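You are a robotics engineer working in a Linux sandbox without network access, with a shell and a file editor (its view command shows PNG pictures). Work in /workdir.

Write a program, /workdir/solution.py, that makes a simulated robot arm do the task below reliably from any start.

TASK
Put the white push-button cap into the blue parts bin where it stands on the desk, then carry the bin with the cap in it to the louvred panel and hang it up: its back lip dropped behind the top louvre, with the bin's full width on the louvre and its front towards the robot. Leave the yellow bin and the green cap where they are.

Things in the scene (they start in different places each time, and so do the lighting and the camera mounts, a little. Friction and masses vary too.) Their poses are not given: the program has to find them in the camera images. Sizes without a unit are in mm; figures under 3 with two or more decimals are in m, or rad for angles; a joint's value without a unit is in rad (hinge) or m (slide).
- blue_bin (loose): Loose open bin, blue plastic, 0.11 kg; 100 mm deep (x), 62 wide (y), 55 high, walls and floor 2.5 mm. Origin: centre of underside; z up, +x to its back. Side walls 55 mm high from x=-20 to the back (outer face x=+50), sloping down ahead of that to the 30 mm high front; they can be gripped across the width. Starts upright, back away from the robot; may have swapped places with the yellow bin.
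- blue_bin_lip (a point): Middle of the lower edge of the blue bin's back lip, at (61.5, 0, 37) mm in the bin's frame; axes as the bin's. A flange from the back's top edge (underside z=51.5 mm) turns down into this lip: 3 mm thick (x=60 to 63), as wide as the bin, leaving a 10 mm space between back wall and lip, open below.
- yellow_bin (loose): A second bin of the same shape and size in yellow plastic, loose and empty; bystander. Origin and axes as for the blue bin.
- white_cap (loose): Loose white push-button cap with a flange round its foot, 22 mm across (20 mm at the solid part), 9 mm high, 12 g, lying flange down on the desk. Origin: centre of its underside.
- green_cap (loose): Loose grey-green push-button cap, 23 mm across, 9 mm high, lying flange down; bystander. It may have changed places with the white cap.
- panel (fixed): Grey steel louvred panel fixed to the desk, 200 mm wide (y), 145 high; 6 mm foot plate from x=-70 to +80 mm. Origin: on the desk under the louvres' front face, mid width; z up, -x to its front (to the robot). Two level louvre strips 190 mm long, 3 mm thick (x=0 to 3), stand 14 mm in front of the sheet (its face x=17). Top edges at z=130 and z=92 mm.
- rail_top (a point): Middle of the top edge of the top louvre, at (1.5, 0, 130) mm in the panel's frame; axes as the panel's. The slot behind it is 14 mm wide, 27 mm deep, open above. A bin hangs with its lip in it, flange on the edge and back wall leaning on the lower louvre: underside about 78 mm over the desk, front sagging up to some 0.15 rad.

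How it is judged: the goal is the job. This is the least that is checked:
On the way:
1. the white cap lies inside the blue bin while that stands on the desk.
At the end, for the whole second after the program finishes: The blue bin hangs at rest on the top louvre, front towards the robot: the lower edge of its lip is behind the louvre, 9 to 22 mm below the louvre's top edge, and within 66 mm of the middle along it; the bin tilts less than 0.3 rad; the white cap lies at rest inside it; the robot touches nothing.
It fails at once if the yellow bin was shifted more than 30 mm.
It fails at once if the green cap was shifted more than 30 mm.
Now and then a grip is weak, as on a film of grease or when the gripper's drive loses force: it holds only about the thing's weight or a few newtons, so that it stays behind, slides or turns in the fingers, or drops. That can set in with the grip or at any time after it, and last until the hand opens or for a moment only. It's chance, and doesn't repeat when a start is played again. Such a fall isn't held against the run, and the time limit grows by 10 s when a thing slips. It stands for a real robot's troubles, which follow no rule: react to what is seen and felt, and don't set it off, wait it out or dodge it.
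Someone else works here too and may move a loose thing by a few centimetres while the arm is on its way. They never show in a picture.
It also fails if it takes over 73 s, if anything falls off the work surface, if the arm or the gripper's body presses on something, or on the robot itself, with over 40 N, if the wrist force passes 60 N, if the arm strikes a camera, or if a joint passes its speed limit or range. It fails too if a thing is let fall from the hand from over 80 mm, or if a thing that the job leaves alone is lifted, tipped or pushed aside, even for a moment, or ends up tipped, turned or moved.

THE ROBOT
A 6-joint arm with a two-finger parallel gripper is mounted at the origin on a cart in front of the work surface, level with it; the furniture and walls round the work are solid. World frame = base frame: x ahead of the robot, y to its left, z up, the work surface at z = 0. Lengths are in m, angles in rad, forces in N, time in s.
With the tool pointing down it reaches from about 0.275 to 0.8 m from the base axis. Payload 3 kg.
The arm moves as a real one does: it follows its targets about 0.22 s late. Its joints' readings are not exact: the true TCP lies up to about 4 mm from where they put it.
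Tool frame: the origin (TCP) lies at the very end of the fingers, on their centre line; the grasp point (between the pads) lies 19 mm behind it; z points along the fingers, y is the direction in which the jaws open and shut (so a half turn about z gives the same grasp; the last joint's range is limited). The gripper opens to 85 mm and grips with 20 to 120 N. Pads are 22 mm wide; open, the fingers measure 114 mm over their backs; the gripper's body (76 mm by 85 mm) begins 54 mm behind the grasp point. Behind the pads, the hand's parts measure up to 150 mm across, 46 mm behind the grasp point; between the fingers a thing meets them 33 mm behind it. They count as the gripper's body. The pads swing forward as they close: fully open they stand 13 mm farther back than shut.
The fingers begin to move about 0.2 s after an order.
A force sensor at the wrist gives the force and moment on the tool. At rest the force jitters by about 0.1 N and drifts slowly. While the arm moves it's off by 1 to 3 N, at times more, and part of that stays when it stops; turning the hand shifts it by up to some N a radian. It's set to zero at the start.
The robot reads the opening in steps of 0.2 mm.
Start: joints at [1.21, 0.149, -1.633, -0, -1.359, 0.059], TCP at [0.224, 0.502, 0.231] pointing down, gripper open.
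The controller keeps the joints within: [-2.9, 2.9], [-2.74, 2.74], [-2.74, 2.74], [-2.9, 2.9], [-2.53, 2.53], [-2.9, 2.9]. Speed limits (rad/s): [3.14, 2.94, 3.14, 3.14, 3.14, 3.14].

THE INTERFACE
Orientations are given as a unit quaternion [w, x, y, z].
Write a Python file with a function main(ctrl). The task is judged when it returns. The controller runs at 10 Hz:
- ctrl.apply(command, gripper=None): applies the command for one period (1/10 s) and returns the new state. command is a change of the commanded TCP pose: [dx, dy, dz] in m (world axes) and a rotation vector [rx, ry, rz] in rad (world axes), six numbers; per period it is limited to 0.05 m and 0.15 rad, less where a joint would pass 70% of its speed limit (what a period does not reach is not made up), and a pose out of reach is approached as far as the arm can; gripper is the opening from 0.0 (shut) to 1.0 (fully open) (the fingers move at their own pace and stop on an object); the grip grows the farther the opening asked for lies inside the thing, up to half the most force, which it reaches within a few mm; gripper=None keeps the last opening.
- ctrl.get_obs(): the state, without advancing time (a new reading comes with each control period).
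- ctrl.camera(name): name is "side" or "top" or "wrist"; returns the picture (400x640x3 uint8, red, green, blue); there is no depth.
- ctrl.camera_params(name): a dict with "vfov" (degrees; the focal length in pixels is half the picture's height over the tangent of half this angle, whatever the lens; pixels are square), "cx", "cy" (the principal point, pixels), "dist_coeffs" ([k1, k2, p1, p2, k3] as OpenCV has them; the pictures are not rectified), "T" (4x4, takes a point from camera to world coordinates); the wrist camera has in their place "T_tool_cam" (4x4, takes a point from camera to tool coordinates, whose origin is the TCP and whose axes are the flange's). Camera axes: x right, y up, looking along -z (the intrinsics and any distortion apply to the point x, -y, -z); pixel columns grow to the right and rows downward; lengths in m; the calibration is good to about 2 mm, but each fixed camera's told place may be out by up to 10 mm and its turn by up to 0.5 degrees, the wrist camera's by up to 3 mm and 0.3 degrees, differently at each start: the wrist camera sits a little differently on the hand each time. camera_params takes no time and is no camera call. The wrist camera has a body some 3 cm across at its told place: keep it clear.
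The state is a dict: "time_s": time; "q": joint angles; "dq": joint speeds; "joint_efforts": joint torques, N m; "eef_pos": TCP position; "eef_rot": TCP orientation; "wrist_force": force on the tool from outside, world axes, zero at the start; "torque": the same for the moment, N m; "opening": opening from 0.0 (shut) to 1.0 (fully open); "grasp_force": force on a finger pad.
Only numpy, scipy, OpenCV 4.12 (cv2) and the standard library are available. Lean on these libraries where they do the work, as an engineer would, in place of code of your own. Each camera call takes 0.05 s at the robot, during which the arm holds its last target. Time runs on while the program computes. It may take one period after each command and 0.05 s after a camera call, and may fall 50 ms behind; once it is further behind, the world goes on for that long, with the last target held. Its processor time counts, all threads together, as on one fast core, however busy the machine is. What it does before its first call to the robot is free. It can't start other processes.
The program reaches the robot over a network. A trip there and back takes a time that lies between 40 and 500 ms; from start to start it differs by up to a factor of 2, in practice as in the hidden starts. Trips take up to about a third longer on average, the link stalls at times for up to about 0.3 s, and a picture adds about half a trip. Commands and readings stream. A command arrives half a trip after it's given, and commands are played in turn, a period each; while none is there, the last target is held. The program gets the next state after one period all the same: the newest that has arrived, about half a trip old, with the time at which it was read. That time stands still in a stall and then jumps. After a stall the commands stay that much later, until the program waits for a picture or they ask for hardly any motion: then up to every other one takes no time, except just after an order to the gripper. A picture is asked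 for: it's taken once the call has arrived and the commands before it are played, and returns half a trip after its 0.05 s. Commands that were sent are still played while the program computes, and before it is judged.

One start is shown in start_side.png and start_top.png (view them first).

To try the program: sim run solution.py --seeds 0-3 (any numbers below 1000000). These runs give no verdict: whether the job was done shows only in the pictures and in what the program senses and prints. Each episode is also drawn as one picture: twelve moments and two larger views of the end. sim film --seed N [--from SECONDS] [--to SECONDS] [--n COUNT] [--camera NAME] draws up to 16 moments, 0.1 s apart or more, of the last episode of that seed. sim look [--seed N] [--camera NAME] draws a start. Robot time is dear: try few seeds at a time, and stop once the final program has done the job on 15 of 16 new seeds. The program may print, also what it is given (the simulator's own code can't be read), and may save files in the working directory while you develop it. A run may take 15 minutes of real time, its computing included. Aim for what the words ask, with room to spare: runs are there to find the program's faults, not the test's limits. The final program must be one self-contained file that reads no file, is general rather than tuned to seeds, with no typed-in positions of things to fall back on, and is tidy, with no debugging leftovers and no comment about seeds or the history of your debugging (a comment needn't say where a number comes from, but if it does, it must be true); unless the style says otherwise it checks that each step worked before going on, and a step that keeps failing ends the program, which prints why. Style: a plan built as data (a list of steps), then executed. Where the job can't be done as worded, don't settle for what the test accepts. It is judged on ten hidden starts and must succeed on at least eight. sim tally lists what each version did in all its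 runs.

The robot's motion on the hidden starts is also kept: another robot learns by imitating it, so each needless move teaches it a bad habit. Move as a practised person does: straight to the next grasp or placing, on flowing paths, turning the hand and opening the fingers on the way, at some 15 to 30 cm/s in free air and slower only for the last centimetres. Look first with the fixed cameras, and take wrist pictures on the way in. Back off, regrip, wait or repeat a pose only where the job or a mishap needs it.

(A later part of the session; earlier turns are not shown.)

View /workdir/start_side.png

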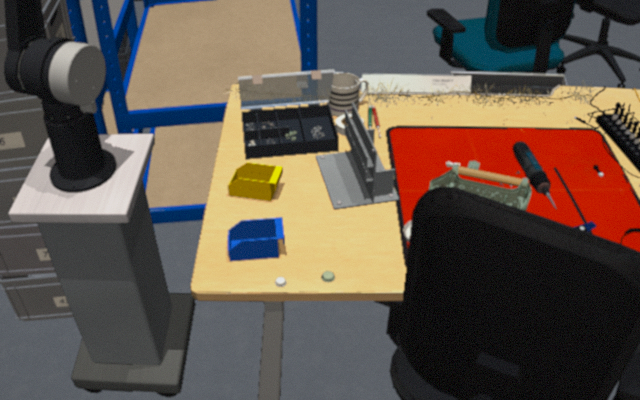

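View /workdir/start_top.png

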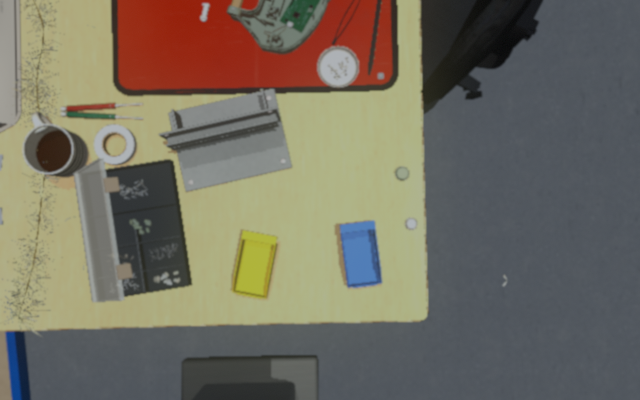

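```bash
cd /workdir && cat -n solution.py | sed -n 1,480p
```

```bash
cd /workdir && cat -n solution.py | sed -n 481,1000p
```

```text
     1	"""Put the white cap into the blue bin, then hang the bin on the panel's top louvre.
     2	
     3	The top camera gives a rough map of the desk.  Each grasp and each placing is then aimed
     4	with one wrist picture taken on the way in.  For the hooking, the held bin and the louvre
     5	are measured in the same picture, so that errors of the camera's mount cancel.
     6	
     7	The job is the list PLAN at the end of the file.  A step that finds that it has not worked
     8	raises a Setback; REMEDIES says what is done about it and where the plan is taken up again.
     9	Lengths are in m and angles in rad, except where a shape is marked as given in mm.
    10	"""
    11	import itertools
    12	from collections import Counter, deque
    13	from dataclasses import dataclass
    14	from typing import NamedTuple
    15	
    16	import cv2
    17	import numpy as np
    18	from scipy.ndimage import convolve1d, map_coordinates, maximum_filter
    19	from scipy.optimize import least_squares
    20	from scipy.spatial.transform import Rotation
    21	
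    22	cv2.setNumThreads(1)
    23	
    24	
    25	class Setback(Exception):
    26	    """A step has not worked; `kind` is a key of REMEDIES, or "fatal"."""
    27	
    28	    def __init__(self, kind, why):
    29	        super().__init__(why)
    30	        self.kind = kind
    31	
    32	
    33	# ---------------------------------------------------------------- poses and shapes
    34	
    35	def pose(xyz, yaw=0.0, pitch=0.0, roll=0.0):
    36	    T = np.eye(4)
    37	    T[:3, :3] = Rotation.from_euler("ZYX", [yaw, pitch, roll]).as_matrix()
    38	    T[:3, 3] = xyz
    39	    return T
    40	
    41	
    42	def transform(T, points):
    43	    return np.asarray(points) @ T[:3, :3].T + T[:3, 3]
    44	
    45	
    46	def angles(T):
    47	    """Yaw, pitch and roll of a pose."""
    48	    return Rotation.from_matrix(T[:3, :3]).as_euler("ZYX")
    49	
    50	
    51	def tilt(T):
    52	    return np.arccos(np.clip(T[2, 2], -1, 1))
    53	
    54	
    55	def raised(T, dz):
    56	    return pose([0, 0, dz]) @ T
    57	
    58	
    59	def at_height(T, z):
    60	    return raised(T, z - T[2, 3])
    61	
    62	
    63	def backed_off(hand, z):
    64	    """The hand drawn back along its fingers to the height z."""
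    65	    return hand @ pose([0, 0, (z - hand[2, 3]) / hand[2, 2]])
    66	
    67	
    68	def box(x, y, z):
    69	    """Corners of a box whose ranges are given in mm."""
    70	    return np.array(list(itertools.product(x, y, z))) / 1000
    71	
    72	
    73	def polyline(*corners):
    74	    """Closely spaced points along a line whose corners are given in mm."""
    75	    return np.vstack([np.linspace(a, b, 25) for a, b in zip(corners, corners[1:])]) / 1000
    76	
    77	
    78	inv = np.linalg.inv
    79	
    80	# Shapes are lists of convex pieces, each given by its corners.
    81	BIN = [np.vstack([box((-50, 50), (-31, 31), (0, 30)), box((-20, 50), (-31, 31), (55,))]),
    82	       box((50, 63), (-31, 31), (51.5, 55)),
    83	       box((60, 63), (-31, 31), (37, 55)),
    84	       box((-52, -50), (-22, 22), (8, 25))]
    85	PANEL = [box((-70, 80), (-100, 100), (0, 6)), box((17, 21), (-100, 100), (0, 145)),
    86	         box((0, 3), (-95, 95), (100, 130)), box((0, 17), (-95, 95), (100, 103)),
    87	         box((0, 3), (-95, 95), (62, 92)), box((0, 17), (-95, 95), (62, 65)),
    88	         box((21, 70), (-82, -78), (0, 78)), box((21, 70), (78, 82), (0, 78))]
    89	BIN_RIM = polyline((-50, -31, 30), (-20, -31, 55), (63, -31, 55), (63, 31, 55),
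    90	                   (-20, 31, 55), (-50, 31, 30), (-50, -31, 30))
    91	BIN_EDGES = np.vstack([BIN_RIM, polyline((-52, -31, 8), (50, -31, 8), (50, 31, 8), (-52, 31, 8), (-52, -31, 8))])
    92	BIN_MOUTH = np.vstack([box((-47,), (-28, 28), (30,)), box((-20, 47), (-28, 28), (55,))])
    93	CAP_RIM = np.array([[0.013 * np.cos(a), 0.013 * np.sin(a), 0.009] for a in np.arange(24) * np.pi / 12])
    94	PANEL_RIM = polyline((0, -95, 130), (0, 95, 130), (19, 100, 145), (19, -100, 145), (0, -95, 130))
    95	LIP = np.array([0.0615, 0.0, 0.037])
    96	CAP_RADIUS = 0.011
    97	LOUVRE_TOP = 0.130
    98	LOUVRE_MIDDLE, SHEET_FACE = 0.0015, 0.017
    99	PLATE_TOP = 0.006
   100	
   101	# The bin in the panel's frame when it is let go: the louvre about midway between back wall
   102	# and lip, the flange just above the louvre's edge.
   103	HOOKED = pose([-0.0548, 0.0, 0.080])
   104	OVER_SLOT = pose([0.0008, 0.0, 0.031]) @ HOOKED
   105	BEFORE_SLOT = pose([-0.032, 0.0, 0.0]) @ OVER_SLOT
   106	
   107	REACH = (np.array([0.27, -0.50]), np.array([0.80, 0.30]))   # corners of the area searched
   108	
   109	
   110	# ---------------------------------------------------------------- seeing
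   111	
   112	class View:
   113	    """A picture with the pose and the lens of the camera that took it."""
   114	
   115	    def __init__(self, image, params, world_from_camera):
   116	        self.image = image.astype(np.float32)
   117	        self.camera_from_world = inv(world_from_camera)
   118	        self.focal = image.shape[0] / 2 / np.tan(np.radians(params["vfov"]) / 2)
   119	        self.centre = np.array([params["cx"], params["cy"]])
   120	        self.distortion = params["dist_coeffs"]
   121	        smooth = cv2.blur(self.image, (3, 3))
   122	        red, green, blue = cv2.split(smooth)
   123	        self.is_blue = blue - red > 0.2 * (blue + red + 20)
   124	        self.is_black = (cv2.max(cv2.max(red, green), blue) < 45) & ~self.is_blue
   125	        self.coolness = self.image[..., 2] - self.image[..., 0]
   126	
   127	    def project(self, points):
   128	        k1, k2, p1, p2, k3 = self.distortion
   129	        c = transform(self.camera_from_world, points)
   130	        depth = np.maximum(-c[..., 2], 1e-3)
   131	        x, y = c[..., 0] / depth, -c[..., 1] / depth
   132	        r2 = np.minimum(x * x + y * y, 2.0)     # beyond this the lens model folds back
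   133	        radial = 1 + r2 * (k1 + r2 * (k2 + r2 * k3))
   134	        u = x * radial + 2 * p1 * x * y + p2 * (r2 + 2 * x * x)
   135	        v = y * radial + 2 * p2 * x * y + p1 * (r2 + 2 * y * y)
   136	        return np.stack([u, v], axis=-1) * self.focal + self.centre
   137	
   138	    def plan(self, area, z, step):
   139	        """Red, green and blue of the level plane at height z; columns along x, rows along y."""
   140	        x, y = np.meshgrid(*(np.arange(lo, hi, step) for lo, hi in zip(*area)))
   141	        pixels = self.project(np.dstack([x, y, np.full_like(x, z)])).astype(np.float32)
   142	        return cv2.split(cv2.remap(self.image, pixels, None, cv2.INTER_LINEAR))
   143	
   144	
   145	def around(xy, radius):
   146	    return xy[:2] - radius, xy[:2] + radius
   147	
   148	
   149	def neutrality(red, green, blue):
   150	    """Near 1 for white and grey, in light or shadow; lower for anything coloured."""
   151	    return np.minimum(np.minimum(red, green), blue) / (np.maximum(np.maximum(red, green), blue) + 1)
   152	
   153	
   154	def yellowness(red, green, blue):
   155	    yellow = np.minimum(red, green)
   156	    return (yellow - blue) / (yellow + blue + 20) * (green > 0.7 * red)
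   157	
   158	
   159	def outline(view, shape, T):
   160	    """Points on the silhouette of a shape: in its own frame, in pixels, and outward normals."""
   161	    filled = np.zeros(view.image.shape[:2], np.uint8)
   162	    points, normals = [np.empty((0, 3))], [np.empty((0, 2))]
   163	    for piece in shape:
   164	        pixels = view.project(transform(T, piece)).astype(np.float32)
   165	        hull = cv2.convexHull(pixels, returnPoints=False)[:, 0]
   166	        cv2.fillConvexPoly(filled, np.round(pixels[hull] * 16).astype(np.int32), 1, shift=4)
   167	        for i, j in zip(hull, np.roll(hull, -1)):
   168	            du, dv = pixels[j] - pixels[i]
   169	            length = np.hypot(du, dv)
   170	            count = min(int(length / 4), 60)
   171	            if count:
   172	                along = (np.arange(count)[:, None] + 0.5) / count
   173	                points.append(piece[i] + along * (piece[j] - piece[i]))
   174	                normals.append(np.tile([dv / length, -du / length], (count, 1)))
   175	    points, normals = np.vstack(points), np.vstack(normals)
   176	    pixels = view.project(transform(T, points))
   177	    outer = map_coordinates(filled, (pixels + 2.5 * normals).T[::-1], order=0, cval=1) == 0
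   178	    return points[outer], pixels[outer], normals[outer]
   179	
   180	
   181	def find_edges(feature, hidden, pixels, normals, reach):
   182	    """Where `feature` drops along each normal: offsets in pixels, which were found, which in view."""
   183	    least, still_blue = 12.0, 40.0      # the smallest drop; what it must at least drop to
   184	    steps = np.arange(-reach - 1, reach + 1.1, 0.5)
   185	    samples = (pixels[:, None] + steps[:, None] * normals[:, None]).astype(np.float32)
   186	    profile = cv2.remap(feature, samples, None, cv2.INTER_LINEAR, borderMode=cv2.BORDER_REPLICATE)
   187	    blocked = cv2.remap(hidden, samples, None, cv2.INTER_NEAREST, borderValue=1)
   188	    blocked = cv2.dilate(blocked, np.ones((1, 9), np.uint8))[:, 2:-2] > 0
   189	    drop = np.where(blocked | (profile[:, 4:] > still_blue), 0, profile[:, :-4] - profile[:, 4:])
   190	    steps = steps[2:-2]
   191	    merit = np.minimum(drop, 4 * least) * (1 - 0.5 * (steps / reach) ** 2) + 0.05 * drop
   192	    best = merit.argmax(axis=1)[:, None]
   193	    peak = np.take_along_axis(drop, best, axis=1)
   194	    weight = np.clip(drop - peak / 2, 0, None) * (abs(steps - steps[best]) <= 2)
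   195	    offsets = weight @ steps / (weight.sum(axis=1) + 1e-9)
   196	    return offsets, peak[:, 0] > least, ~blocked[:, len(steps) // 2]
   197	
   198	
   199	class Fit(NamedTuple):
   200	    pose: np.ndarray
   201	    support: float      # share of the visible silhouette that lies on an edge in the picture
   202	
   203	
   204	def fit_shape(view, shape, guess, leeway, feature, hidden, reaches):
   205	    """Move a shape until its silhouette lies on the edges where `feature` drops outwards.
   206	
   207	    `leeway` is how far x, y, z, yaw, pitch and roll may be off in the guess, and `reaches`
   208	    how many pixels are searched for an edge in each round.
   209	    """
   210	    def moved(x):
   211	        change = x * leeway
   212	        return guess @ pose(change[:3], *change[3:])
   213	
   214	    hidden = hidden.astype(np.uint8)
   215	    x = np.zeros(6)
   216	    for reach in reaches:
   217	        points, pixels, normals = outline(view, shape, moved(x))
   218	        if len(points) < 20:
   219	            return Fit(guess, 0.0)
   220	        offsets, found, visible = find_edges(feature, hidden, pixels, normals, reach)
   221	        if found.sum() < 20:
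   222	            return Fit(guess, 0.0)
   223	        edges = (pixels + offsets[:, None] * normals)[found]
   224	        points, normals, scale = points[found], normals[found], max(0.6, reach / 5)
   225	
   226	        def misses(x):
   227	            return ((view.project(transform(moved(x), points)) - edges) * normals).sum(axis=1)
   228	
   229	        def residuals(x):
   230	            miss = misses(x)
   231	            return np.r_[np.sign(miss) * scale * np.sqrt(np.log1p((miss / scale) ** 2)), x]
   232	
   233	        x = least_squares(residuals, x, max_nfev=8, ftol=1e-3).x
   234	    return Fit(moved(x), (abs(misses(x)) < 1.2).sum() / max(visible.sum(), found.sum()))
   235	
   236	
   237	# Leeways for fit_shape.
   238	FLAT_ON_DESK = np.array([0.02, 0.02, 0.0003, 0.1, 0.002, 0.002])
   239	STANDING = np.array([0.02, 0.02, 0.003, 0.1, 0.002, 0.002])
   240	LEANING = np.array([0.02, 0.02, 0.005, 0.1, 0.05, 0.05])
   241	HELD = np.array([0.01, 0.003, 0.01, 0.02, 0.15, 0.01])
   242	FAR, NEAR = (8, 4, 2), (24, 12, 6, 3)     # reaches for the fixed cameras and the wrist camera
   243	GOOD_FIT, FAIR_FIT = 0.82, 0.6
   244	
   245	
   246	def best_fit(fits, good=GOOD_FIT):
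   247	    """The first good fit, or else the best one if it is fair, or else None."""
   248	    best = None
   249	    for fit in fits:
   250	        if fit.support >= good:
   251	            return fit.pose
   252	        if fit.support >= (best.support if best else FAIR_FIT):
   253	            best = fit
   254	    return best.pose if best else None
   255	
   256	
   257	def fit_bin(view, guesses, leeway, reaches=NEAR, covered=False):
   258	    hidden = view.is_black | covered
   259	    return best_fit(fit_shape(view, BIN, guess, leeway, view.coolness, hidden, reaches)
   260	                    for guess in guesses)
   261	
   262	
   263	def fit_panel(view, guess, leeway, reaches=NEAR):
   264	    greyness = np.minimum(view.coolness, 0)
   265	    hidden = view.is_black | view.is_blue
   266	    shifts = [(0, 0), (0.015, 0), (-0.015, 0), (0, 0.015), (0, -0.015)]
   267	    fits = (fit_shape(view, PANEL, guess @ pose([*shift, 0]), leeway, greyness, hidden, reaches)
   268	            for shift in shifts)
   269	    return best_fit(fits, good=0.7)
   270	
   271	
   272	def fit_yellow_bin(view, guess):
   273	    feature = 250 * (yellowness(*cv2.split(view.image)) - 0.2)
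   274	    return best_fit([fit_shape(view, BIN, guess, STANDING, feature, view.is_black, NEAR)])
   275	
   276	
   277	def spot_bin(view, colour, area):
   278	    """Rough poses, back away from the robot, of the patches that may be the bin of a colour."""
   279	    step = 0.002
   280	    red, green, blue = view.plan(area, 0.04, step)
   281	    strength = (blue - red) / (blue + red + 20) if colour == "blue" else yellowness(red, green, blue)
   282	
   283	    def misfit(rect):
   284	        return abs(max(rect[1]) * step - 0.113) + abs(min(rect[1]) * step - 0.062)
   285	
   286	    rects = []
   287	    for level in (0.34, 0.28, 0.22, 0.16, 0.1):     # the colours' strength varies with the light
   288	        mask = (strength > level).astype(np.uint8)
   289	        contours, _ = cv2.findContours(mask, cv2.RETR_EXTERNAL, cv2.CHAIN_APPROX_SIMPLE)
   290	        rects += [cv2.minAreaRect(c) for c in contours if 0.002 < cv2.contourArea(c) * step ** 2 < 0.015]
   291	        if any(misfit(rect) < 0.02 for rect in rects):
   292	            break
   293	    poses = []
   294	    for centre, size, turn in sorted(rects, key=misfit):
   295	        middle = area[0] + np.array(centre) * step
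   296	        if all(np.linalg.norm(middle - other[:2, 3]) > 0.04 for other in poses):
   297	            yaw = np.radians(turn) + (np.pi / 2 if size[0] < size[1] else 0)
   298	            yaw = (yaw + np.pi / 2) % np.pi - np.pi / 2
   299	            poses.append(pose([*middle, 0], yaw) @ pose([-0.0065, 0, 0]))
   300	    return poses[:3]
   301	
   302	
   303	def behind_uprights(view, panel):
   304	    """The pixels in which the panel's sheet and louvres hide the desk."""
   305	    mask = np.zeros(view.image.shape[:2], np.uint8)
   306	    corners = view.project(transform(panel, np.vstack(PANEL[1:])))
   307	    cv2.fillConvexPoly(mask, cv2.convexHull(corners.astype(np.int32)), 1)
   308	    return mask > 0
   309	
   310	
   311	def find_standing_bin(view, near, radius, panel, reaches=NEAR):
   312	    """Pose of the blue bin standing within `radius` of the pose `near`, or None."""
   313	    def guesses():
   314	        yield at_height(pose(near[:3, 3], angles(near)[0]), 0)
   315	        spots = spot_bin(view, "blue", around(near[:2, 3], radius + 0.07))
   316	        for turn, spot in itertools.product((0, np.pi, np.pi / 2, -np.pi / 2), spots):
   317	            yield spot @ pose([0, 0, 0], turn)
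   318	
   319	    found = fit_bin(view, guesses(), LEANING, reaches, behind_uprights(view, panel))
   320	    return found if found is not None and tilt(found) < 0.25 and found[2, 3] < 0.02 else None
   321	
   322	
   323	def spot_panel(view):
   324	    """Rough pose of the panel: the best match of its foot plate's rectangle to the grey areas."""
   325	    step = 0.005
   326	    red, green, blue = view.plan(REACH, PLATE_TOP, step)
   327	    grey = ((neutrality(red, green, blue) > 0.8) & (green > 55)).astype(np.float32)
   328	    u, v = np.meshgrid(*[np.arange(-29, 30) * step] * 2)
   329	    matches = []
   330	    for yaw in np.arange(-0.7, 0.71, 0.07):
   331	        x, y = u * np.cos(yaw) + v * np.sin(yaw), v * np.cos(yaw) - u * np.sin(yaw)
   332	        outside = np.maximum(abs(x) - 0.075, abs(y) - 0.1)
   333	        plate, border = outside < 0, (outside > 0) & (outside < 0.02)
   334	        kernel = plate / plate.sum() - border / border.sum()
   335	        _, score, _, cell = cv2.minMaxLoc(cv2.filter2D(grey, -1, kernel))
   336	        matches.append((score, yaw, cell))
   337	    _, yaw, cell = max(matches)
   338	    return pose([*(REACH[0] + np.array(cell) * step), 0], yaw) @ pose([-0.005, 0, 0])
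   339	
   340	
   341	def find_discs(view, area, on_grey):
   342	    """Pale discs of a cap's size, clearest first, as (position, greenness, clarity).
   343	
   344	    Such a disc is more neutral in colour than the desk or blue bin round it or, with
   345	    `on_grey`, brighter than its surroundings.  Something else may adjoin it on one side.
   346	    """
   347	    step, margin = 0.002, 9
   348	    red, green, blue = view.plan(area, 0.004, step)
   349	    if on_grey:
   350	        feature = 0.6 * np.log(blue + 10)
   351	        ground = green > 50
   352	    else:
   353	        feature = neutrality(red, green, blue)
   354	        desk = (red > 1.15 * blue) & (green > 0.6 * red) & (green > 50)
   355	        ground = desk | (blue > 1.6 * red + 25)
   356	    distance = np.hypot(*np.mgrid[-7:8, -7:8]) * step
   357	    core = (distance < 0.0085) / (distance < 0.0085).sum()
   358	    inside = cv2.filter2D(feature, -1, core)
   359	    outside = cv2.blur(np.where(ground, feature, feature.max()), (3, 3))
   360	    shifts = [np.round(0.0175 / step * np.array([np.sin(a), np.cos(a)])).astype(int)
   361	              for a in np.arange(16) * np.pi / 8]
   362	    ring = np.array([np.roll(outside, shift, axis=(0, 1)) for shift in shifts])
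   363	    contrast = 0.4 * np.tanh(np.clip(inside - ring, 0, None) / 0.4)
   364	    plain = contrast > 0.06
   365	    enclosed = (plain.sum(axis=0) >= 11) & ((plain != np.roll(plain, 1, axis=0)).sum(axis=0) <= 2)
   366	    clarity = enclosed * contrast.mean(axis=0) * plain.mean(axis=0) ** 2
   367	    peaks = (clarity > 0.04) & (clarity == maximum_filter(clarity, 9))
   368	
   369	    discs = []
   370	    for row, col in np.argwhere(peaks[margin:-margin, margin:-margin]) + margin:
   371	        patch = np.s_[row - 7:row + 8, col - 7:col + 8]
   372	        r, g, b = ((channel[patch] * core).sum() + 1 for channel in (red, green, blue))
   373	        level = (inside[row, col] + np.median(ring[:, row, col])) / 2
   374	        blob = (feature[patch] > level) & (green[patch] > 50) & (distance < 0.0145)
   375	        large = blob.sum() * step ** 2 > 0.64 * np.pi * CAP_RADIUS ** 2
   376	        if large and neutrality(r, g, b) > 0.72 and g > 0.975 * np.sqrt(r * b):
   377	            centre = area[0] + (np.argwhere(blob).mean(axis=0) + [row - 7, col - 7])[::-1] * step
   378	            discs.append((centre, g / np.sqrt(r * b), clarity[row, col]))
   379	    return sorted(discs, key=lambda disc: -disc[2])
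   380	
   381	
   382	def find_caps(view, area, panel, on_plate=False):
   383	    """Positions of the caps seen in an area, by colour ("white", "green").
   384	
   385	    With `on_plate` they are looked for on the panel's foot plate, otherwise off it.
   386	    """
   387	    covered = behind_uprights(view, panel)
   388	    discs = []
   389	    for disc in find_discs(view, area, on_plate):
   390	        spot = [*disc[0], 0.004]
   391	        x, y, _ = transform(inv(panel), spot)
   392	        hidden = map_coordinates(covered, view.project([spot]).T[::-1], order=0)[0]
   393	        margin = 0.02 if on_plate else 0.002
   394	        if not hidden and on_plate == (-0.07 - margin < x < 0.08 and abs(y) < 0.1 + margin):
   395	            discs.append(disc)
   396	    # With both caps in sight they are told apart by comparison, which a colour cast cannot upset.
   397	    pair = [greenness for _, greenness, _ in discs[:2]]
   398	    limit = np.clip(np.mean(pair), 1.05, 1.11) if pair and np.ptp(pair) > 0.045 else 1.078
   399	    caps = {}
   400	    for centre, greenness, clarity in discs:
   401	        if greenness > limit:
   402	            caps.setdefault("green", centre)
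   403	        elif clarity > (0.13 if on_plate else 0.09):
   404	            caps.setdefault("white", centre)
   405	    return caps
   406	
   407	
   408	def cap_in_bin(view, bin_pose):
   409	    """Whether a good part of a white cap shows through the bin's mouth."""
   410	    mouth = np.zeros(view.image.shape[:2], np.uint8)
   411	    corners = view.project(transform(bin_pose, BIN_MOUTH))
   412	    cv2.fillConvexPoly(mouth, cv2.convexHull(corners.astype(np.int32)), 1)
   413	    red, green, blue = view.image[cv2.erode(mouth, np.ones((3, 3), np.uint8)) > 0].T
   414	    white = (neutrality(red, green, blue) > 0.7) & (green > 65)
   415	    centre, edge = view.project(transform(bin_pose, [[0, 0, 0.01], [0, CAP_RADIUS, 0.01]]))
   416	    return white.sum() > 0.2 * np.pi * np.sum((edge - centre) ** 2)
   417	
   418	
   419	# ---------------------------------------------------------------- moving
   420	
   421	PERIOD = 0.1
   422	FAST, BRISK, SLOW = 0.28, 0.16, 0.05      # m/s
   423	ACCELERATION = 0.8                        # m/s^2
   424	LEVER = 0.2                               # a turn of 1 rad counts as this much path
   425	STROKE = 0.085                            # the fingers' full opening
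   426	FORCE_LIMIT = 12.0                        # N of change that count as a knock
   427	LAG = (0.1, 0.2, 0.45, 0.25, 0.0)         # the arm's pose as a mean of the last five targets
   428	
   429	# The "hand" frame is the tool frame turned half about x, so that its z points up like the
   430	# things' frames.  The jaws move along its y; the wrist camera sits on its +x side.
   431	FLIP = np.diag([1.0, -1.0, -1.0, 1.0])
   432	
   433	
   434	class Waypoint(NamedTuple):
   435	    pose: np.ndarray
   436	    speed: float = FAST     # on the way to it
   437	    blend: float = 0.03     # the corner is rounded from this far before it
   438	    opening: float = None   # ordered on the way to it
   439	
   440	
   441	def to_vector(hand):
   442	    """A hand pose as a point of the space in which paths are laid out.
   443	
   444	    The yaw is taken within half a turn of the arm's direction, as the last joint has it.
   445	    """
   446	    yaw, pitch, roll = angles(hand)
   447	    bearing = np.arctan2(hand[1, 3], hand[0, 3])
   448	    yaw = bearing + (yaw - bearing + np.pi) % (2 * np.pi) - np.pi
   449	    return np.r_[hand[:3, 3], LEVER * np.array([yaw, pitch, roll])]
   450	
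   451	
   452	def to_pose(vector):
   453	    return pose(vector[:3], *(vector[3:] / LEVER))
   454	
   455	
   456	def trajectory(start, waypoints):
   457	    """Targets for each period along a rounded path, and the waypoint that each one leads to."""
   458	    corners, kept = [to_vector(start)], []
   459	    for waypoint in waypoints:
   460	        corner = to_vector(waypoint.pose)
   461	        if np.linalg.norm(corner - corners[-1]) > 2e-4:
   462	            corners.append(corner)
   463	            kept.append(waypoint)
   464	    if not kept:
   465	        return []
   466	    legs = np.diff(corners, axis=0)
   467	    lengths = np.linalg.norm(legs, axis=1)
   468	    headings = legs / lengths[:, None]
   469	    path, owner = [corners[0]], [0]
   470	    u = np.linspace(0, 1, 21)[1:, None]
   471	    for i, waypoint in enumerate(kept):
   472	        corner, last = corners[i + 1], i + 1 == len(kept)
   473	        blend = 0 if last else min(waypoint.blend, 0.49 * lengths[i], 0.49 * lengths[i + 1])
   474	        entry = corner - blend * headings[i]
   475	        count = int(np.linalg.norm(entry - path[-1]) / 0.002) + 3
   476	        path.extend(np.linspace(path[-1], entry, count)[1:])
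   477	        owner.extend([i] * (count - 1))
   478	        if not last:
   479	            exit_ = corner + blend * headings[i + 1]
   480	            path.extend((1 - u) ** 2 * entry + 2 * u * (1 - u) * corner + u ** 2 * exit_)
```

```text
   481	            owner.extend([i] * 10 + [i + 1] * 10)
   482	
   483	    path = np.array(path)
   484	    ds = np.linalg.norm(np.diff(path, axis=0), axis=1)
   485	    tangents = np.diff(path, axis=0) / ds[:, None]
   486	    curvature = 2 * np.linalg.norm(np.diff(tangents, axis=0), axis=1) / (ds[1:] + ds[:-1])
   487	    speed = np.array([kept[i].speed for i in owner])
   488	    speed[1:-1] = np.minimum(speed[1:-1], np.sqrt(ACCELERATION / (curvature + 1e-6)))
   489	    speed[[0, -1]] = 0
   490	    gain = 2 * ACCELERATION * np.r_[0, np.cumsum(ds)]
   491	    from_start = np.minimum.accumulate(speed ** 2 - gain) + gain
   492	    to_stop = np.minimum.accumulate((speed ** 2 + gain)[::-1])[::-1] - gain
   493	    speed = np.sqrt(np.clip(np.minimum(from_start, to_stop), 0, None))
   494	    times = np.r_[0, np.cumsum(2 * ds / (speed[1:] + speed[:-1]))]
   495	
   496	    ticks = np.linspace(0, times[-1], int(np.ceil(times[-1] / PERIOD)) + 1)
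   497	    ticks = convolve1d(np.r_[ticks, ticks[-1]], [0.2, 0.6, 0.2], mode="nearest")[1:]
   498	    targets = np.column_stack([np.interp(ticks, times, column) for column in path.T])
   499	    owners = np.take(owner, np.searchsorted(times, ticks), mode="clip")
   500	    return [(to_pose(target), kept[i]) for target, i in zip(targets, owners)]
   501	
   502	
   503	class Robot:
   504	    def __init__(self, ctrl):
   505	        self.ctrl = ctrl
   506	        self.state = ctrl.get_obs()
   507	        self.target = self.measured()
   508	        self.recent = deque([self.target] * len(LAG), maxlen=len(LAG))
   509	
   510	    def measured(self):
   511	        T = pose(self.state["eef_pos"])
   512	        T[:3, :3] = Rotation.from_quat(self.state["eef_rot"], scalar_first=True).as_matrix()
   513	        return T @ FLIP
   514	
   515	    @property
   516	    def opening(self):
   517	        return self.state["opening"] * STROKE
   518	
   519	    def send(self, target, opening=None):
   520	        turn = Rotation.from_matrix(target[:3, :3] @ self.target[:3, :3].T).as_rotvec()
   521	        command = np.r_[target[:3, 3] - self.target[:3, 3], turn]
   522	        self.state = self.ctrl.apply(command, gripper=None if opening is None else opening / STROKE)
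   523	        self.target = target
   524	        self.recent.append(target)
   525	
   526	    def move(self, *waypoints, watch=None, guarded=True):
   527	        """Follow the waypoints, calling `watch` each period; a knock stops the move."""
   528	        expected = np.linspace(self.state["wrist_force"], 0, 12)    # a load at the start may fade
   529	        for target, waypoint in trajectory(self.target, waypoints):
   530	            self.send(target, waypoint.opening)
   531	            if watch:
   532	                watch()
   533	            if guarded and np.linalg.norm(self.state["wrist_force"] - expected, axis=1).min() > FORCE_LIMIT:
   534	                self.send(raised(self.measured(), 0.01))
   535	                raise Setback("knock", "the hand met something on its way")
   536	
   537	    def grip(self, width):
   538	        """Close the fingers; whether they came to rest, pressing firmly, on something that wide."""
   539	        for _ in range(20):
   540	            before, then = self.opening, self.state["time_s"]
   541	            self.send(self.target, 0.0)
   542	            at_rest = self.state["time_s"] - then > 0.05 and abs(self.opening - before) < 0.001
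   543	            if at_rest and self.opening < width + 0.006:
   544	                break
   545	        return self.state["grasp_force"] > 15 and -0.013 < self.opening - width < 0.006
   546	
   547	    def open_past(self, opening, enough):
   548	        """Order an opening and wait, if need be, until the fingers are `enough` apart."""
   549	        for _ in range(20):
   550	            if self.opening > enough:
   551	                return
   552	            self.send(self.target, opening)
   553	        raise Setback("fatal", "the fingers do not open")
   554	
   555	    def release(self, opening):
   556	        """Open the fingers and wait until they are seen to move."""
   557	        self.open_past(opening, min(self.opening + 0.002, opening - 0.002))
   558	
   559	    def look(self, camera="wrist", settle=0):
   560	        """Take a picture after `settle` periods; returns it and the hand's pose at that moment.
   561	
   562	        The arm is still catching up with its targets then, and the reading that comes with
   563	        the picture is a little later, so part of that lag is taken back off the reading.
   564	        """
   565	        for _ in range(settle):
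   566	            self.send(self.target)
   567	        lag = np.dot(LAG, [to_vector(target) for target in self.recent]) - to_vector(self.target)
   568	        image = self.ctrl.camera(camera)
   569	        self.state = self.ctrl.get_obs()
   570	        self.recent.extend([self.target] * len(LAG))
   571	        hand = to_pose(to_vector(self.measured()) + 0.6 * lag)
   572	        params = self.ctrl.camera_params(camera)
   573	        mount = hand @ FLIP @ params["T_tool_cam"] if camera == "wrist" else params["T"]
   574	        return View(image, params, mount), hand
   575	
   576	
   577	def clearance(hand, opening, obstacles):
   578	    """Sideways gap between the lowered hand and the nearest of some points on things' edges."""
   579	    x, y, z = transform(inv(hand), obstacles).T
   580	    half_depth = np.interp(z, [0.015, 0.038, 0.044, 0.065, 0.073], [0.011, 0.014, 0.020, 0.020, 0.038])
   581	    half_width = opening / 2 + np.interp(z, [0.038, 0.048, 0.09], [0.015, 0.032, 0.045])
   582	    camera_side = np.where(z > 0.12, 0.1, half_depth)
   583	    gaps = np.max([x - camera_side, -x - half_depth, abs(y) - half_width], axis=0)
   584	    return gaps[z > -0.002].min(initial=1.0)
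   585	
   586	
   587	# ---------------------------------------------------------------- the steps
   588	
   589	HOVER = 0.082               # height at which the fingertips pass over the bins
   590	CAP_GRIP_HEIGHT = 0.003     # of the fingertips over the cap's underside
   591	CAP_WIDTH, CAP_OPENING = 0.020, 0.039
   592	BIN_WIDTH = 0.062
   593	CAP_IN_BIN = np.array([-0.009, 0.0, 0.008])     # the hand in the bin's frame, setting the cap down
   594	BIN_GRIP = np.array([0.005, 0.0, 0.016])        # the hand in the bin's frame, near its centre of mass
   595	
   596	
   597	@dataclass
   598	class Job:
   599	    """The robot and what is known of the things; caps are xy positions, the rest poses."""
   600	    robot: Robot
   601	    cap: np.ndarray = None
   602	    green: np.ndarray = None
   603	    bin: np.ndarray = None
   604	    yellow: np.ndarray = None
   605	    panel: np.ndarray = None
   606	    work_area: tuple = None             # corners of the stretch of desk that they take up
   607	    hand_in_bin: np.ndarray = None      # while the bin is held
   608	    map_aligned: bool = False
   609	
   610	    def ground(self, points):
   611	        """Height of what lies under some points: the panel's foot plate, or the desk."""
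   612	        x, y, _ = transform(inv(self.panel), np.atleast_2d(points)).T
   613	        return PLATE_TOP if np.any((abs(x - 0.005) < 0.078) & (abs(y) < 0.103)) else 0.0
   614	
   615	    def bystanders(self):
   616	        edges = [transform(self.yellow, BIN_EDGES), transform(self.panel, PANEL_RIM)]
   617	        if self.green is not None:
   618	            edges.append(CAP_RIM + [*self.green, 0])
   619	        return np.vstack(edges)
   620	
   621	    def holding_cap(self):
   622	        if self.robot.opening < 0.005:
   623	            raise Setback("cap lost", "the cap has slipped out of the fingers")
   624	
   625	    def holding_bin(self):
   626	        if self.robot.opening < BIN_WIDTH - 0.016:
   627	            raise Setback("bin lost", "the bin has slipped out of the fingers")
   628	
   629	
   630	def rise(robot, blend=0.03):
   631	    """The waypoint, if one is needed, that takes the hand clear of the bins before it travels."""
   632	    if robot.target[2, 3] > HOVER - 0.012:
   633	        return []
   634	    return [Waypoint(backed_off(robot.target, HOVER), BRISK, blend)]
   635	
   636	
   637	def descent(goal, opening=None):
   638	    """Waypoints from hovering: line up above the bins' rims, come down, and slow at the end."""
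   639	    return [Waypoint(backed_off(goal, HOVER - 0.014), FAST, 0.01, opening),
   640	            Waypoint(backed_off(goal, goal[2, 3] + 0.01), BRISK), Waypoint(goal, SLOW)]
   641	
   642	
   643	def within_joint_range(hand):
   644	    turn = to_vector(hand)[3] / LEVER - np.arctan2(hand[1, 3], hand[0, 3])
   645	    return abs(turn) < 2.75
   646	
   647	
   648	def cap_grasp(job):
   649	    """Hand pose on the cap, and its gap to the neighbours.
   650	
   651	    The hand is turned as for the bin if there is room.  Next to a wall it takes the cap off
   652	    the pads' middle and leans away.
   653	    """
   654	    obstacles = np.vstack([job.bystanders(), transform(job.bin, BIN_EDGES)])
   655	    spot = [*job.cap, job.ground([*job.cap, 0]) + CAP_GRIP_HEIGHT]
   656	    yaw = angles(job.bin)[0] + np.pi / 2
   657	    stances = [(pose([0, 0, 0]), 0.0)]      # with what each costs, counted as gap lost
   658	    for side in (-1, 1):
   659	        stances += [(pose([side * 0.003, 0, 0]), 0.002), (pose([0, 0, 0], 0, side * 0.22), 0.002),
   660	                    (pose([side * 0.003, 0, 0], 0, side * 0.22), 0.0035)]
   661	    options = []
   662	    for turn in np.radians(np.arange(-180, 180, 15)):
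   663	        upright = pose(spot, yaw + turn)
   664	        if not within_joint_range(upright):
   665	            continue
   666	        turning = abs(turn) + abs(to_vector(upright) - to_vector(job.robot.target))[3] / LEVER
   667	        for stance, cost in stances:
   668	            gap = clearance(upright @ stance, CAP_OPENING, obstacles)
   669	            options.append((min(gap, 0.007) - 0.0015 * turning - cost, gap, upright @ stance))
   670	            if gap >= 0.007 and not cost:
   671	                break
   672	    _, gap, hand = max(options, key=lambda option: option[0])
   673	    return hand, gap
   674	
   675	
   676	def cap_placing(job):
   677	    """Hand pose in the bin, jaws along its length: that way the fingers reach its floor."""
   678	    spot = transform(job.bin, CAP_IN_BIN)
   679	    spot[2] = CAP_IN_BIN[2] + job.ground(transform(job.bin, BIN[0]))
   680	    hands = [pose(spot, angles(job.bin)[0] + turn) for turn in (np.pi / 2, -np.pi / 2)]
   681	    return next(hand for hand in hands if within_joint_range(hand))
   682	
   683	
   684	def bin_grasp(job):
   685	    """Hand pose across the bin; higher up if the wrist camera would come down on the panel."""
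   686	    spot = transform(job.bin, BIN_GRIP)
   687	    spot[2] = BIN_GRIP[2] + job.ground(spot)
   688	    hand = pose(spot, angles(job.bin)[0])
   689	    x, y, _ = transform(inv(job.panel) @ hand, [0.08, 0.022, 0])
   690	    if x > -0.03 and abs(y) < 0.135:
   691	        hand = at_height(hand, max(hand[2, 3], 0.034))
   692	    return hand
   693	
   694	
   695	def survey(job):
   696	    """Find all the things with the top camera, and with the side camera any that it misses."""
   697	    for camera in ("top", "side"):
   698	        view, _ = job.robot.look(camera)
   699	        if job.bin is None:
   700	            job.bin = fit_bin(view, spot_bin(view, "blue", REACH), FLAT_ON_DESK, FAR)
   701	        if job.yellow is None:
   702	            job.yellow = next(iter(spot_bin(view, "yellow", REACH)), None)
   703	        if job.panel is None:
   704	            job.panel = fit_panel(view, spot_panel(view), FLAT_ON_DESK, FAR)
   705	        if job.cap is None and job.panel is not None:
   706	            caps = find_caps(view, REACH, job.panel)
   707	            job.cap, job.green = caps.get("white"), caps.get("green")
   708	        things = {"white cap": job.cap, "blue bin": job.bin, "yellow bin": job.yellow, "panel": job.panel}
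   709	        missing = [name for name, place in things.items() if place is None]
   710	        if not missing:
   711	            places = np.array([job.cap, job.bin[:2, 3], job.yellow[:2, 3], job.panel[:2, 3]])
   712	            job.work_area = places.min(axis=0) - 0.11, places.max(axis=0) + 0.08
   713	            return
   714	    raise Setback("again", "not found: " + ", ".join(missing))
   715	
   716	
   717	def camera_error(job, caps):
   718	    """How far off a camera places things against the map, going by the green cap."""
   719	    if "green" in caps and job.green is not None and np.linalg.norm(caps["green"] - job.green) < 0.03:
   720	        return caps["green"] - job.green
   721	    return np.zeros(2)
   722	
   723	
   724	def reach_cap(job):
   725	    """Go over the cap and find it, and its neighbours, with the wrist camera."""
   726	    robot = job.robot
   727	    hand, gap = cap_grasp(job)
   728	    if gap < -0.012:
   729	        raise Setback("fatal", "the cap lies where the hand has no room")
   730	    hover = backed_off(hand, HOVER)
   731	    route = rise(robot)
   732	    start, goal = to_vector(robot.target), to_vector(hover)
   733	    if np.linalg.norm(goal[:2] - start[:2]) > 0.4:      # from afar: stay above the desk's clutter
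   734	        route.append(Waypoint(at_height(to_pose(0.4 * start + 0.6 * goal), 0.2), FAST, 0.2, CAP_OPENING))
   735	    robot.move(*route, Waypoint(hover, opening=CAP_OPENING))
   736	
   737	    view, _ = robot.look()
   738	    caps = find_caps(view, around(job.cap, 0.14), job.panel)
   739	    if not job.map_aligned:         # the wrist camera is the better guide for the hand
   740	        shift = pose([*camera_error(job, caps), 0])
   741	        job.bin, job.yellow, job.panel = shift @ job.bin, shift @ job.yellow, shift @ job.panel
   742	        job.map_aligned = True
   743	    job.green = caps.get("green", job.green)
   744	    if np.linalg.norm(job.bin[:2, 3] - job.cap) < 0.18:
   745	        seen = fit_bin(view, [job.bin], STANDING)
   746	        job.bin = job.bin if seen is None else seen
   747	    if np.linalg.norm(job.yellow[:2, 3] - job.cap) < 0.14:
   748	        seen = fit_yellow_bin(view, job.yellow)
   749	        job.yellow = job.yellow if seen is None else seen
   750	    if "white" not in caps:
   751	        caps = find_caps(view, around(job.cap, 0.06), job.panel, on_plate=True)
   752	    if "white" not in caps or np.linalg.norm(caps["white"] - job.cap) > 0.08:
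   753	        raise Setback("cap lost", "the cap is not where it was")
   754	    job.cap = caps["white"]
   755	
   756	
   757	def grip_cap(job):
   758	    """Come down on the cap and close the fingers on it."""
   759	    hand, gap = cap_grasp(job)
   760	    if gap < 0:
   761	        raise Setback("fatal", "the cap lies where the hand has no room")
   762	    job.robot.move(*descent(hand, CAP_OPENING))
   763	    if not job.robot.grip(CAP_WIDTH):
   764	        job.robot.release(CAP_OPENING)
   765	        raise Setback("cap missed", "no firm grip on the cap")
   766	
   767	
   768	def carry_cap(job):
   769	    """Carry the cap over the blue bin, round the yellow one, and find the bin from there."""
   770	    robot = job.robot
   771	    hover = at_height(cap_placing(job), HOVER)
   772	    route = rise(robot, 0.04)
   773	    start, goal = to_vector(robot.target), to_vector(hover)
   774	    line = np.linspace(start, goal, 30)
   775	    gaps = np.linalg.norm(line[:, :2] - job.yellow[:2, 3], axis=1)
   776	    if gaps.min() < 0.075 and 0 < gaps.argmin() < len(line) - 1:
   777	        bypass = line[gaps.argmin()].copy()
   778	        bypass[:3] = job.yellow[0, 3] + 0.11, job.yellow[1, 3] + 0.03 * np.sign(goal[1] - start[1]), HOVER
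   779	        route.append(Waypoint(to_pose(bypass), FAST, 0.08))
   780	    robot.move(*route, Waypoint(hover), watch=job.holding_cap)
   781	
   782	    view, _ = robot.look()
   783	    job.holding_cap()
   784	    seen = find_standing_bin(view, job.bin, 0.08, job.panel)
   785	    if seen is None:
   786	        raise Setback("bin unseen", "the blue bin is not where it was")
   787	    job.bin = seen
   788	
   789	
   790	def lower_cap(job):
   791	    """Set the cap down on the bin's floor; the next step sees whether it lies there."""
   792	    job.robot.move(*descent(cap_placing(job)))
   793	    job.robot.release(CAP_WIDTH + 0.008)
   794	
   795	
   796	def reach_bin(job):
   797	    """Come up and turn across the bin; see where it stands and that the cap is in it."""
   798	    robot = job.robot
   799	    hover = at_height(bin_grasp(job), HOVER)
   800	    if not within_joint_range(hover):
   801	        raise Setback("fatal", "the bin stands turned beyond the hand's range")
   802	    route = [Waypoint(at_height(robot.target, HOVER - 0.006), BRISK, 0.015)] if rise(robot) else []
   803	    robot.move(*route, Waypoint(hover, opening=STROKE))
   804	    robot.open_past(STROKE, BIN_WIDTH + 0.01)
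   805	
   806	    view, _ = robot.look()
   807	    seen = find_standing_bin(view, job.bin, 0.08, job.panel)
   808	    if seen is None:
   809	        raise Setback("bin lost", "the blue bin is not where it was")
   810	    job.bin = seen
   811	    if not cap_in_bin(view, job.bin):
   812	        raise Setback("cap lost", "the cap is not in the bin")
   813	
   814	
   815	def grip_bin(job):
   816	    """Come down across the bin's side walls and close the fingers on them."""
   817	    hand = bin_grasp(job)
   818	    opening = STROKE if clearance(hand, STROKE, job.bystanders()) > 0.006 else BIN_WIDTH + 0.012
   819	    if clearance(hand, opening, job.bystanders()) < 0:
   820	        raise Setback("fatal", "the bin stands where the fingers have no room")
   821	    job.robot.move(*descent(hand, opening))
   822	    if not job.robot.grip(BIN_WIDTH):
   823	        job.robot.release(opening)
   824	        raise Setback("bin missed", "no firm grip on the bin")
   825	    job.hand_in_bin = inv(job.bin) @ hand
   826	    job.hand_in_bin[1, 3] = 0
   827	
   828	
   829	def find_held_bin(job, view, hand):
   830	    """Pose of the bin in the fingers, where it may have slid or turned; updates the grip."""
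   831	    pads = pose([0, 0, 0.02])
   832	    slips = [(0, 0), (0.015, 0), (0.01, 0.3), (0.01, -0.3), (0.028, 0), (0.015, 0.6), (0.015, -0.6)]
   833	    guesses = (hand @ pads @ pose([0, 0, -slide], 0, turn) @ inv(job.hand_in_bin @ pads)
   834	               for slide, turn in slips)
   835	    seen = fit_bin(view, guesses, HELD)
   836	    job.holding_bin()
   837	    if seen is None:
   838	        raise Setback("bin askew", "the bin is not seen as it was gripped")
   839	    job.hand_in_bin = inv(seen) @ hand
   840	    return seen
   841	
   842	
   843	def carry_bin(job):
   844	    """Carry the bin to just before the slot; measure both it and the louvre there."""
   845	    robot = job.robot
   846	    route = []
   847	    start = inv(job.panel) @ robot.target @ inv(job.hand_in_bin)
   848	    too_near = transform(start, BIN_RIM)[:, 0].max() + 0.015
   849	    if too_near > 0:            # come away from the louvres before rising past them
   850	        lift = 0.003 if start[2, 3] < 0.04 else 0.0
   851	        start = pose([-too_near, 0, lift]) @ start
   852	        route.append(Waypoint(job.panel @ start @ job.hand_in_bin, SLOW, 0.008))
   853	    if start[2, 3] < 0.04:
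   854	        route.append(Waypoint(job.panel @ at_height(start, 0.078) @ job.hand_in_bin, BRISK, 0.04))
   855	    robot.move(*route, Waypoint(job.panel @ BEFORE_SLOT @ job.hand_in_bin, 0.22), watch=job.holding_bin)
   856	
   857	    view, hand = robot.look(settle=2)
   858	    find_held_bin(job, view, hand)
   859	    if tilt(job.hand_in_bin) > 0.3 or job.hand_in_bin[2, 3] > 0.042:
   860	        raise Setback("bin askew", "the bin has slipped too far in the fingers")
   861	    seen = fit_panel(view, job.panel, STANDING)
   862	    if seen is None:
   863	        raise Setback("again", "the louvre is not seen clearly")
   864	    job.panel = seen
   865	
   866	
   867	def hook_bin(job):
   868	    """Take the lip over the louvre and down into the slot, and see that it is in."""
   869	    robot = job.robot
   870	    before, over, hooked = (job.panel @ place @ job.hand_in_bin for place in (
   871	        pose([-0.016, 0, 0]) @ OVER_SLOT, OVER_SLOT, HOOKED))
   872	    robot.move(Waypoint(before, 0.1, 0.01), Waypoint(over, 0.08, 0.008), Waypoint(hooked, SLOW),
   873	               watch=job.holding_bin)
   874	
   875	    view, hand = robot.look(settle=1)
   876	    x, _, z = transform(inv(job.panel) @ find_held_bin(job, view, hand), LIP)
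   877	    if not (LOUVRE_MIDDLE < x < SHEET_FACE and z < LOUVRE_TOP - 0.005):
   878	        raise Setback("not hooked", "the lip is not in the slot")
   879	
   880	
   881	def hangs(job, view):
   882	    """Pose of the bin if it is seen hanging on the top louvre, else None."""
   883	    flange = pose([0.056, 0, 0.0515])
   884	    guesses = (job.panel @ HOOKED @ flange @ pose([-0.002, 0, -0.001], 0, -sag) @ inv(flange)
   885	               for sag in (0.12, 0.0))
   886	    seen = fit_bin(view, guesses, HELD * [1, 4, 1, 3, 1, 1])
   887	    if seen is None:
   888	        return None
   889	    x, y, z = transform(inv(job.panel) @ seen, LIP)
   890	    hooked = LOUVRE_MIDDLE < x < SHEET_FACE and abs(y) < 0.06 and 0.006 < LOUVRE_TOP - z < 0.022
   891	    return seen if hooked and tilt(seen) < 0.3 else None
   892	
   893	
   894	def leave_bin(job):
   895	    """Let go, lift the hand clear, and see that the bin hangs with the cap in it."""
   896	    robot = job.robot
   897	    robot.release(STROKE)
   898	    job.hand_in_bin = None
   899	    robot.move(Waypoint(at_height(robot.target, HOOKED[2, 3] + HOVER), BRISK))
   900	    view, _ = robot.look()
   901	    seen = hangs(job, view)
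   902	    if seen is None:
   903	        raise Setback("bin lost", "the bin is not hanging on the louvre")
   904	    if not cap_in_bin(view, seen):
   905	        raise Setback("fatal", "the bin hangs, but the cap is not seen in it")
   906	
   907	
   908	# ---------------------------------------------------------------- remedies
   909	
   910	def come_clear(job):
   911	    """Lift the hand, and whatever it holds, to where it can see and travel."""
   912	    robot = job.robot
   913	    robot.move(*rise(robot), guarded=False)
   914	
   915	
   916	def searching_views(job):
   917	    """Pictures in which to look for a lost thing: from here, then from high over the blue bin."""
   918	    robot = job.robot
   919	    for camera in ("wrist", "side", "top"):
   920	        yield camera, robot.look(camera, settle=1)[0]
   921	    lookout = pose([job.bin[0, 3] - 0.02, job.bin[1, 3], 0.22])
   922	    robot.move(Waypoint(at_height(robot.target, 0.18), blend=0.05), Waypoint(lookout))
   923	    for camera in ("wrist", "side", "top"):
   924	        yield camera, robot.look(camera, settle=1)[0]
   925	
   926	
   927	def search_cap(job):
   928	    """Find the cap again; it may also have fallen into the blue bin."""
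   929	    robot = job.robot
   930	    robot.open_past(CAP_OPENING, CAP_WIDTH)
   931	    for camera, view in searching_views(job):
   932	        caps = find_caps(view, job.work_area, job.panel)
   933	        cap = caps.get("white")
   934	        if cap is None:
   935	            cap = find_caps(view, job.work_area, job.panel, on_plate=True).get("white")
   936	        if cap is not None and np.any(abs(transform(inv(job.bin), [*cap, 0])[:2]) > [0.05, 0.031]):
   937	            job.cap = cap - camera_error(job, caps)
   938	            return
   939	        if camera == "wrist":
   940	            clear_view = robot.target[2, 3] > 2 * HOVER     # no finger pad in front of the bin
   941	            if cap is not None or (clear_view and cap_in_bin(view, job.bin)):
   942	                raise Setback("cap in bin", "the cap has come to lie in the bin")
   943	    raise Setback("fatal", "the cap is nowhere to be seen")
   944	
   945	
   946	def locate_bin(job):
   947	    """Find the blue bin again, standing on the desk."""
   948	    below = at_height(pose(job.robot.target[:3, 3], angles(job.bin)[0]), 0)
   949	    for camera, view in searching_views(job):
   950	        seen = find_standing_bin(view, below, 0.15, job.panel, NEAR if camera == "wrist" else FAR)
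   951	        if seen is not None:
   952	            job.bin = seen
   953	            return
   954	    raise Setback("fatal", "the blue bin is not seen standing upright anywhere")
   955	
   956	
   957	def search_bin(job):
   958	    """After a slip: the bin has come down on the desk, or else onto the louvre."""
   959	    robot = job.robot
   960	    robot.open_past(STROKE, BIN_WIDTH + 0.01)
   961	    job.hand_in_bin = None
   962	    come_clear(job)
   963	    if np.linalg.norm(robot.target[:2, 3] - (job.panel @ HOOKED)[:2, 3]) < 0.025:
   964	        if hangs(job, robot.look(settle=1)[0]) is not None:
   965	            raise Setback("bin hangs", "the bin has dropped onto the louvre")
   966	    locate_bin(job)
   967	
   968	
   969	def unhook(job):
   970	    """Lift the held bin back over the louvre."""
   971	    if job.hand_in_bin is not None:
   972	        here = inv(job.panel) @ job.robot.target @ inv(job.hand_in_bin)
   973	        if here[0, 3] > HOOKED[0, 3] - 0.01:
   974	            job.robot.move(Waypoint(raised(job.robot.target, max(0.0, OVER_SLOT[2, 3] - here[2, 3])), SLOW),
   975	                           watch=job.holding_bin, guarded=False)
   976	
   977	
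   978	def set_bin_down(job):
   979	    """Stand the bin where it was picked up, so as to grip it afresh."""
   980	    robot = job.robot
   981	    lean = np.clip(angles(job.hand_in_bin)[1], -0.35, 0.35)
   982	    hand = pose(transform(job.bin, BIN_GRIP), angles(job.bin)[0], lean)
   983	    lowest = transform(hand @ inv(job.hand_in_bin), BIN[0])[:, 2].min()
   984	    hand = raised(hand, job.ground(transform(job.bin, BIN[0])) + 0.005 - lowest)
   985	    robot.move(Waypoint(raised(hand, 0.075), BRISK), Waypoint(raised(hand, 0.02), BRISK), Waypoint(hand, SLOW),
   986	               watch=job.holding_bin)
   987	    robot.release(STROKE)
   988	    job.hand_in_bin = None
   989	
   990	
   991	# ---------------------------------------------------------------- the plan
   992	
   993	PLAN = [survey,
   994	        reach_cap, grip_cap, carry_cap, lower_cap,
   995	        reach_bin, grip_bin, carry_bin, hook_bin, leave_bin]
   996	
   997	# Kind of setback: (steps that put it right, step at which the plan is taken up again).
   998	# With None for that step, the one that failed is tried again.
   999	REMEDIES = {
  1000	    "again": ([], None),
```

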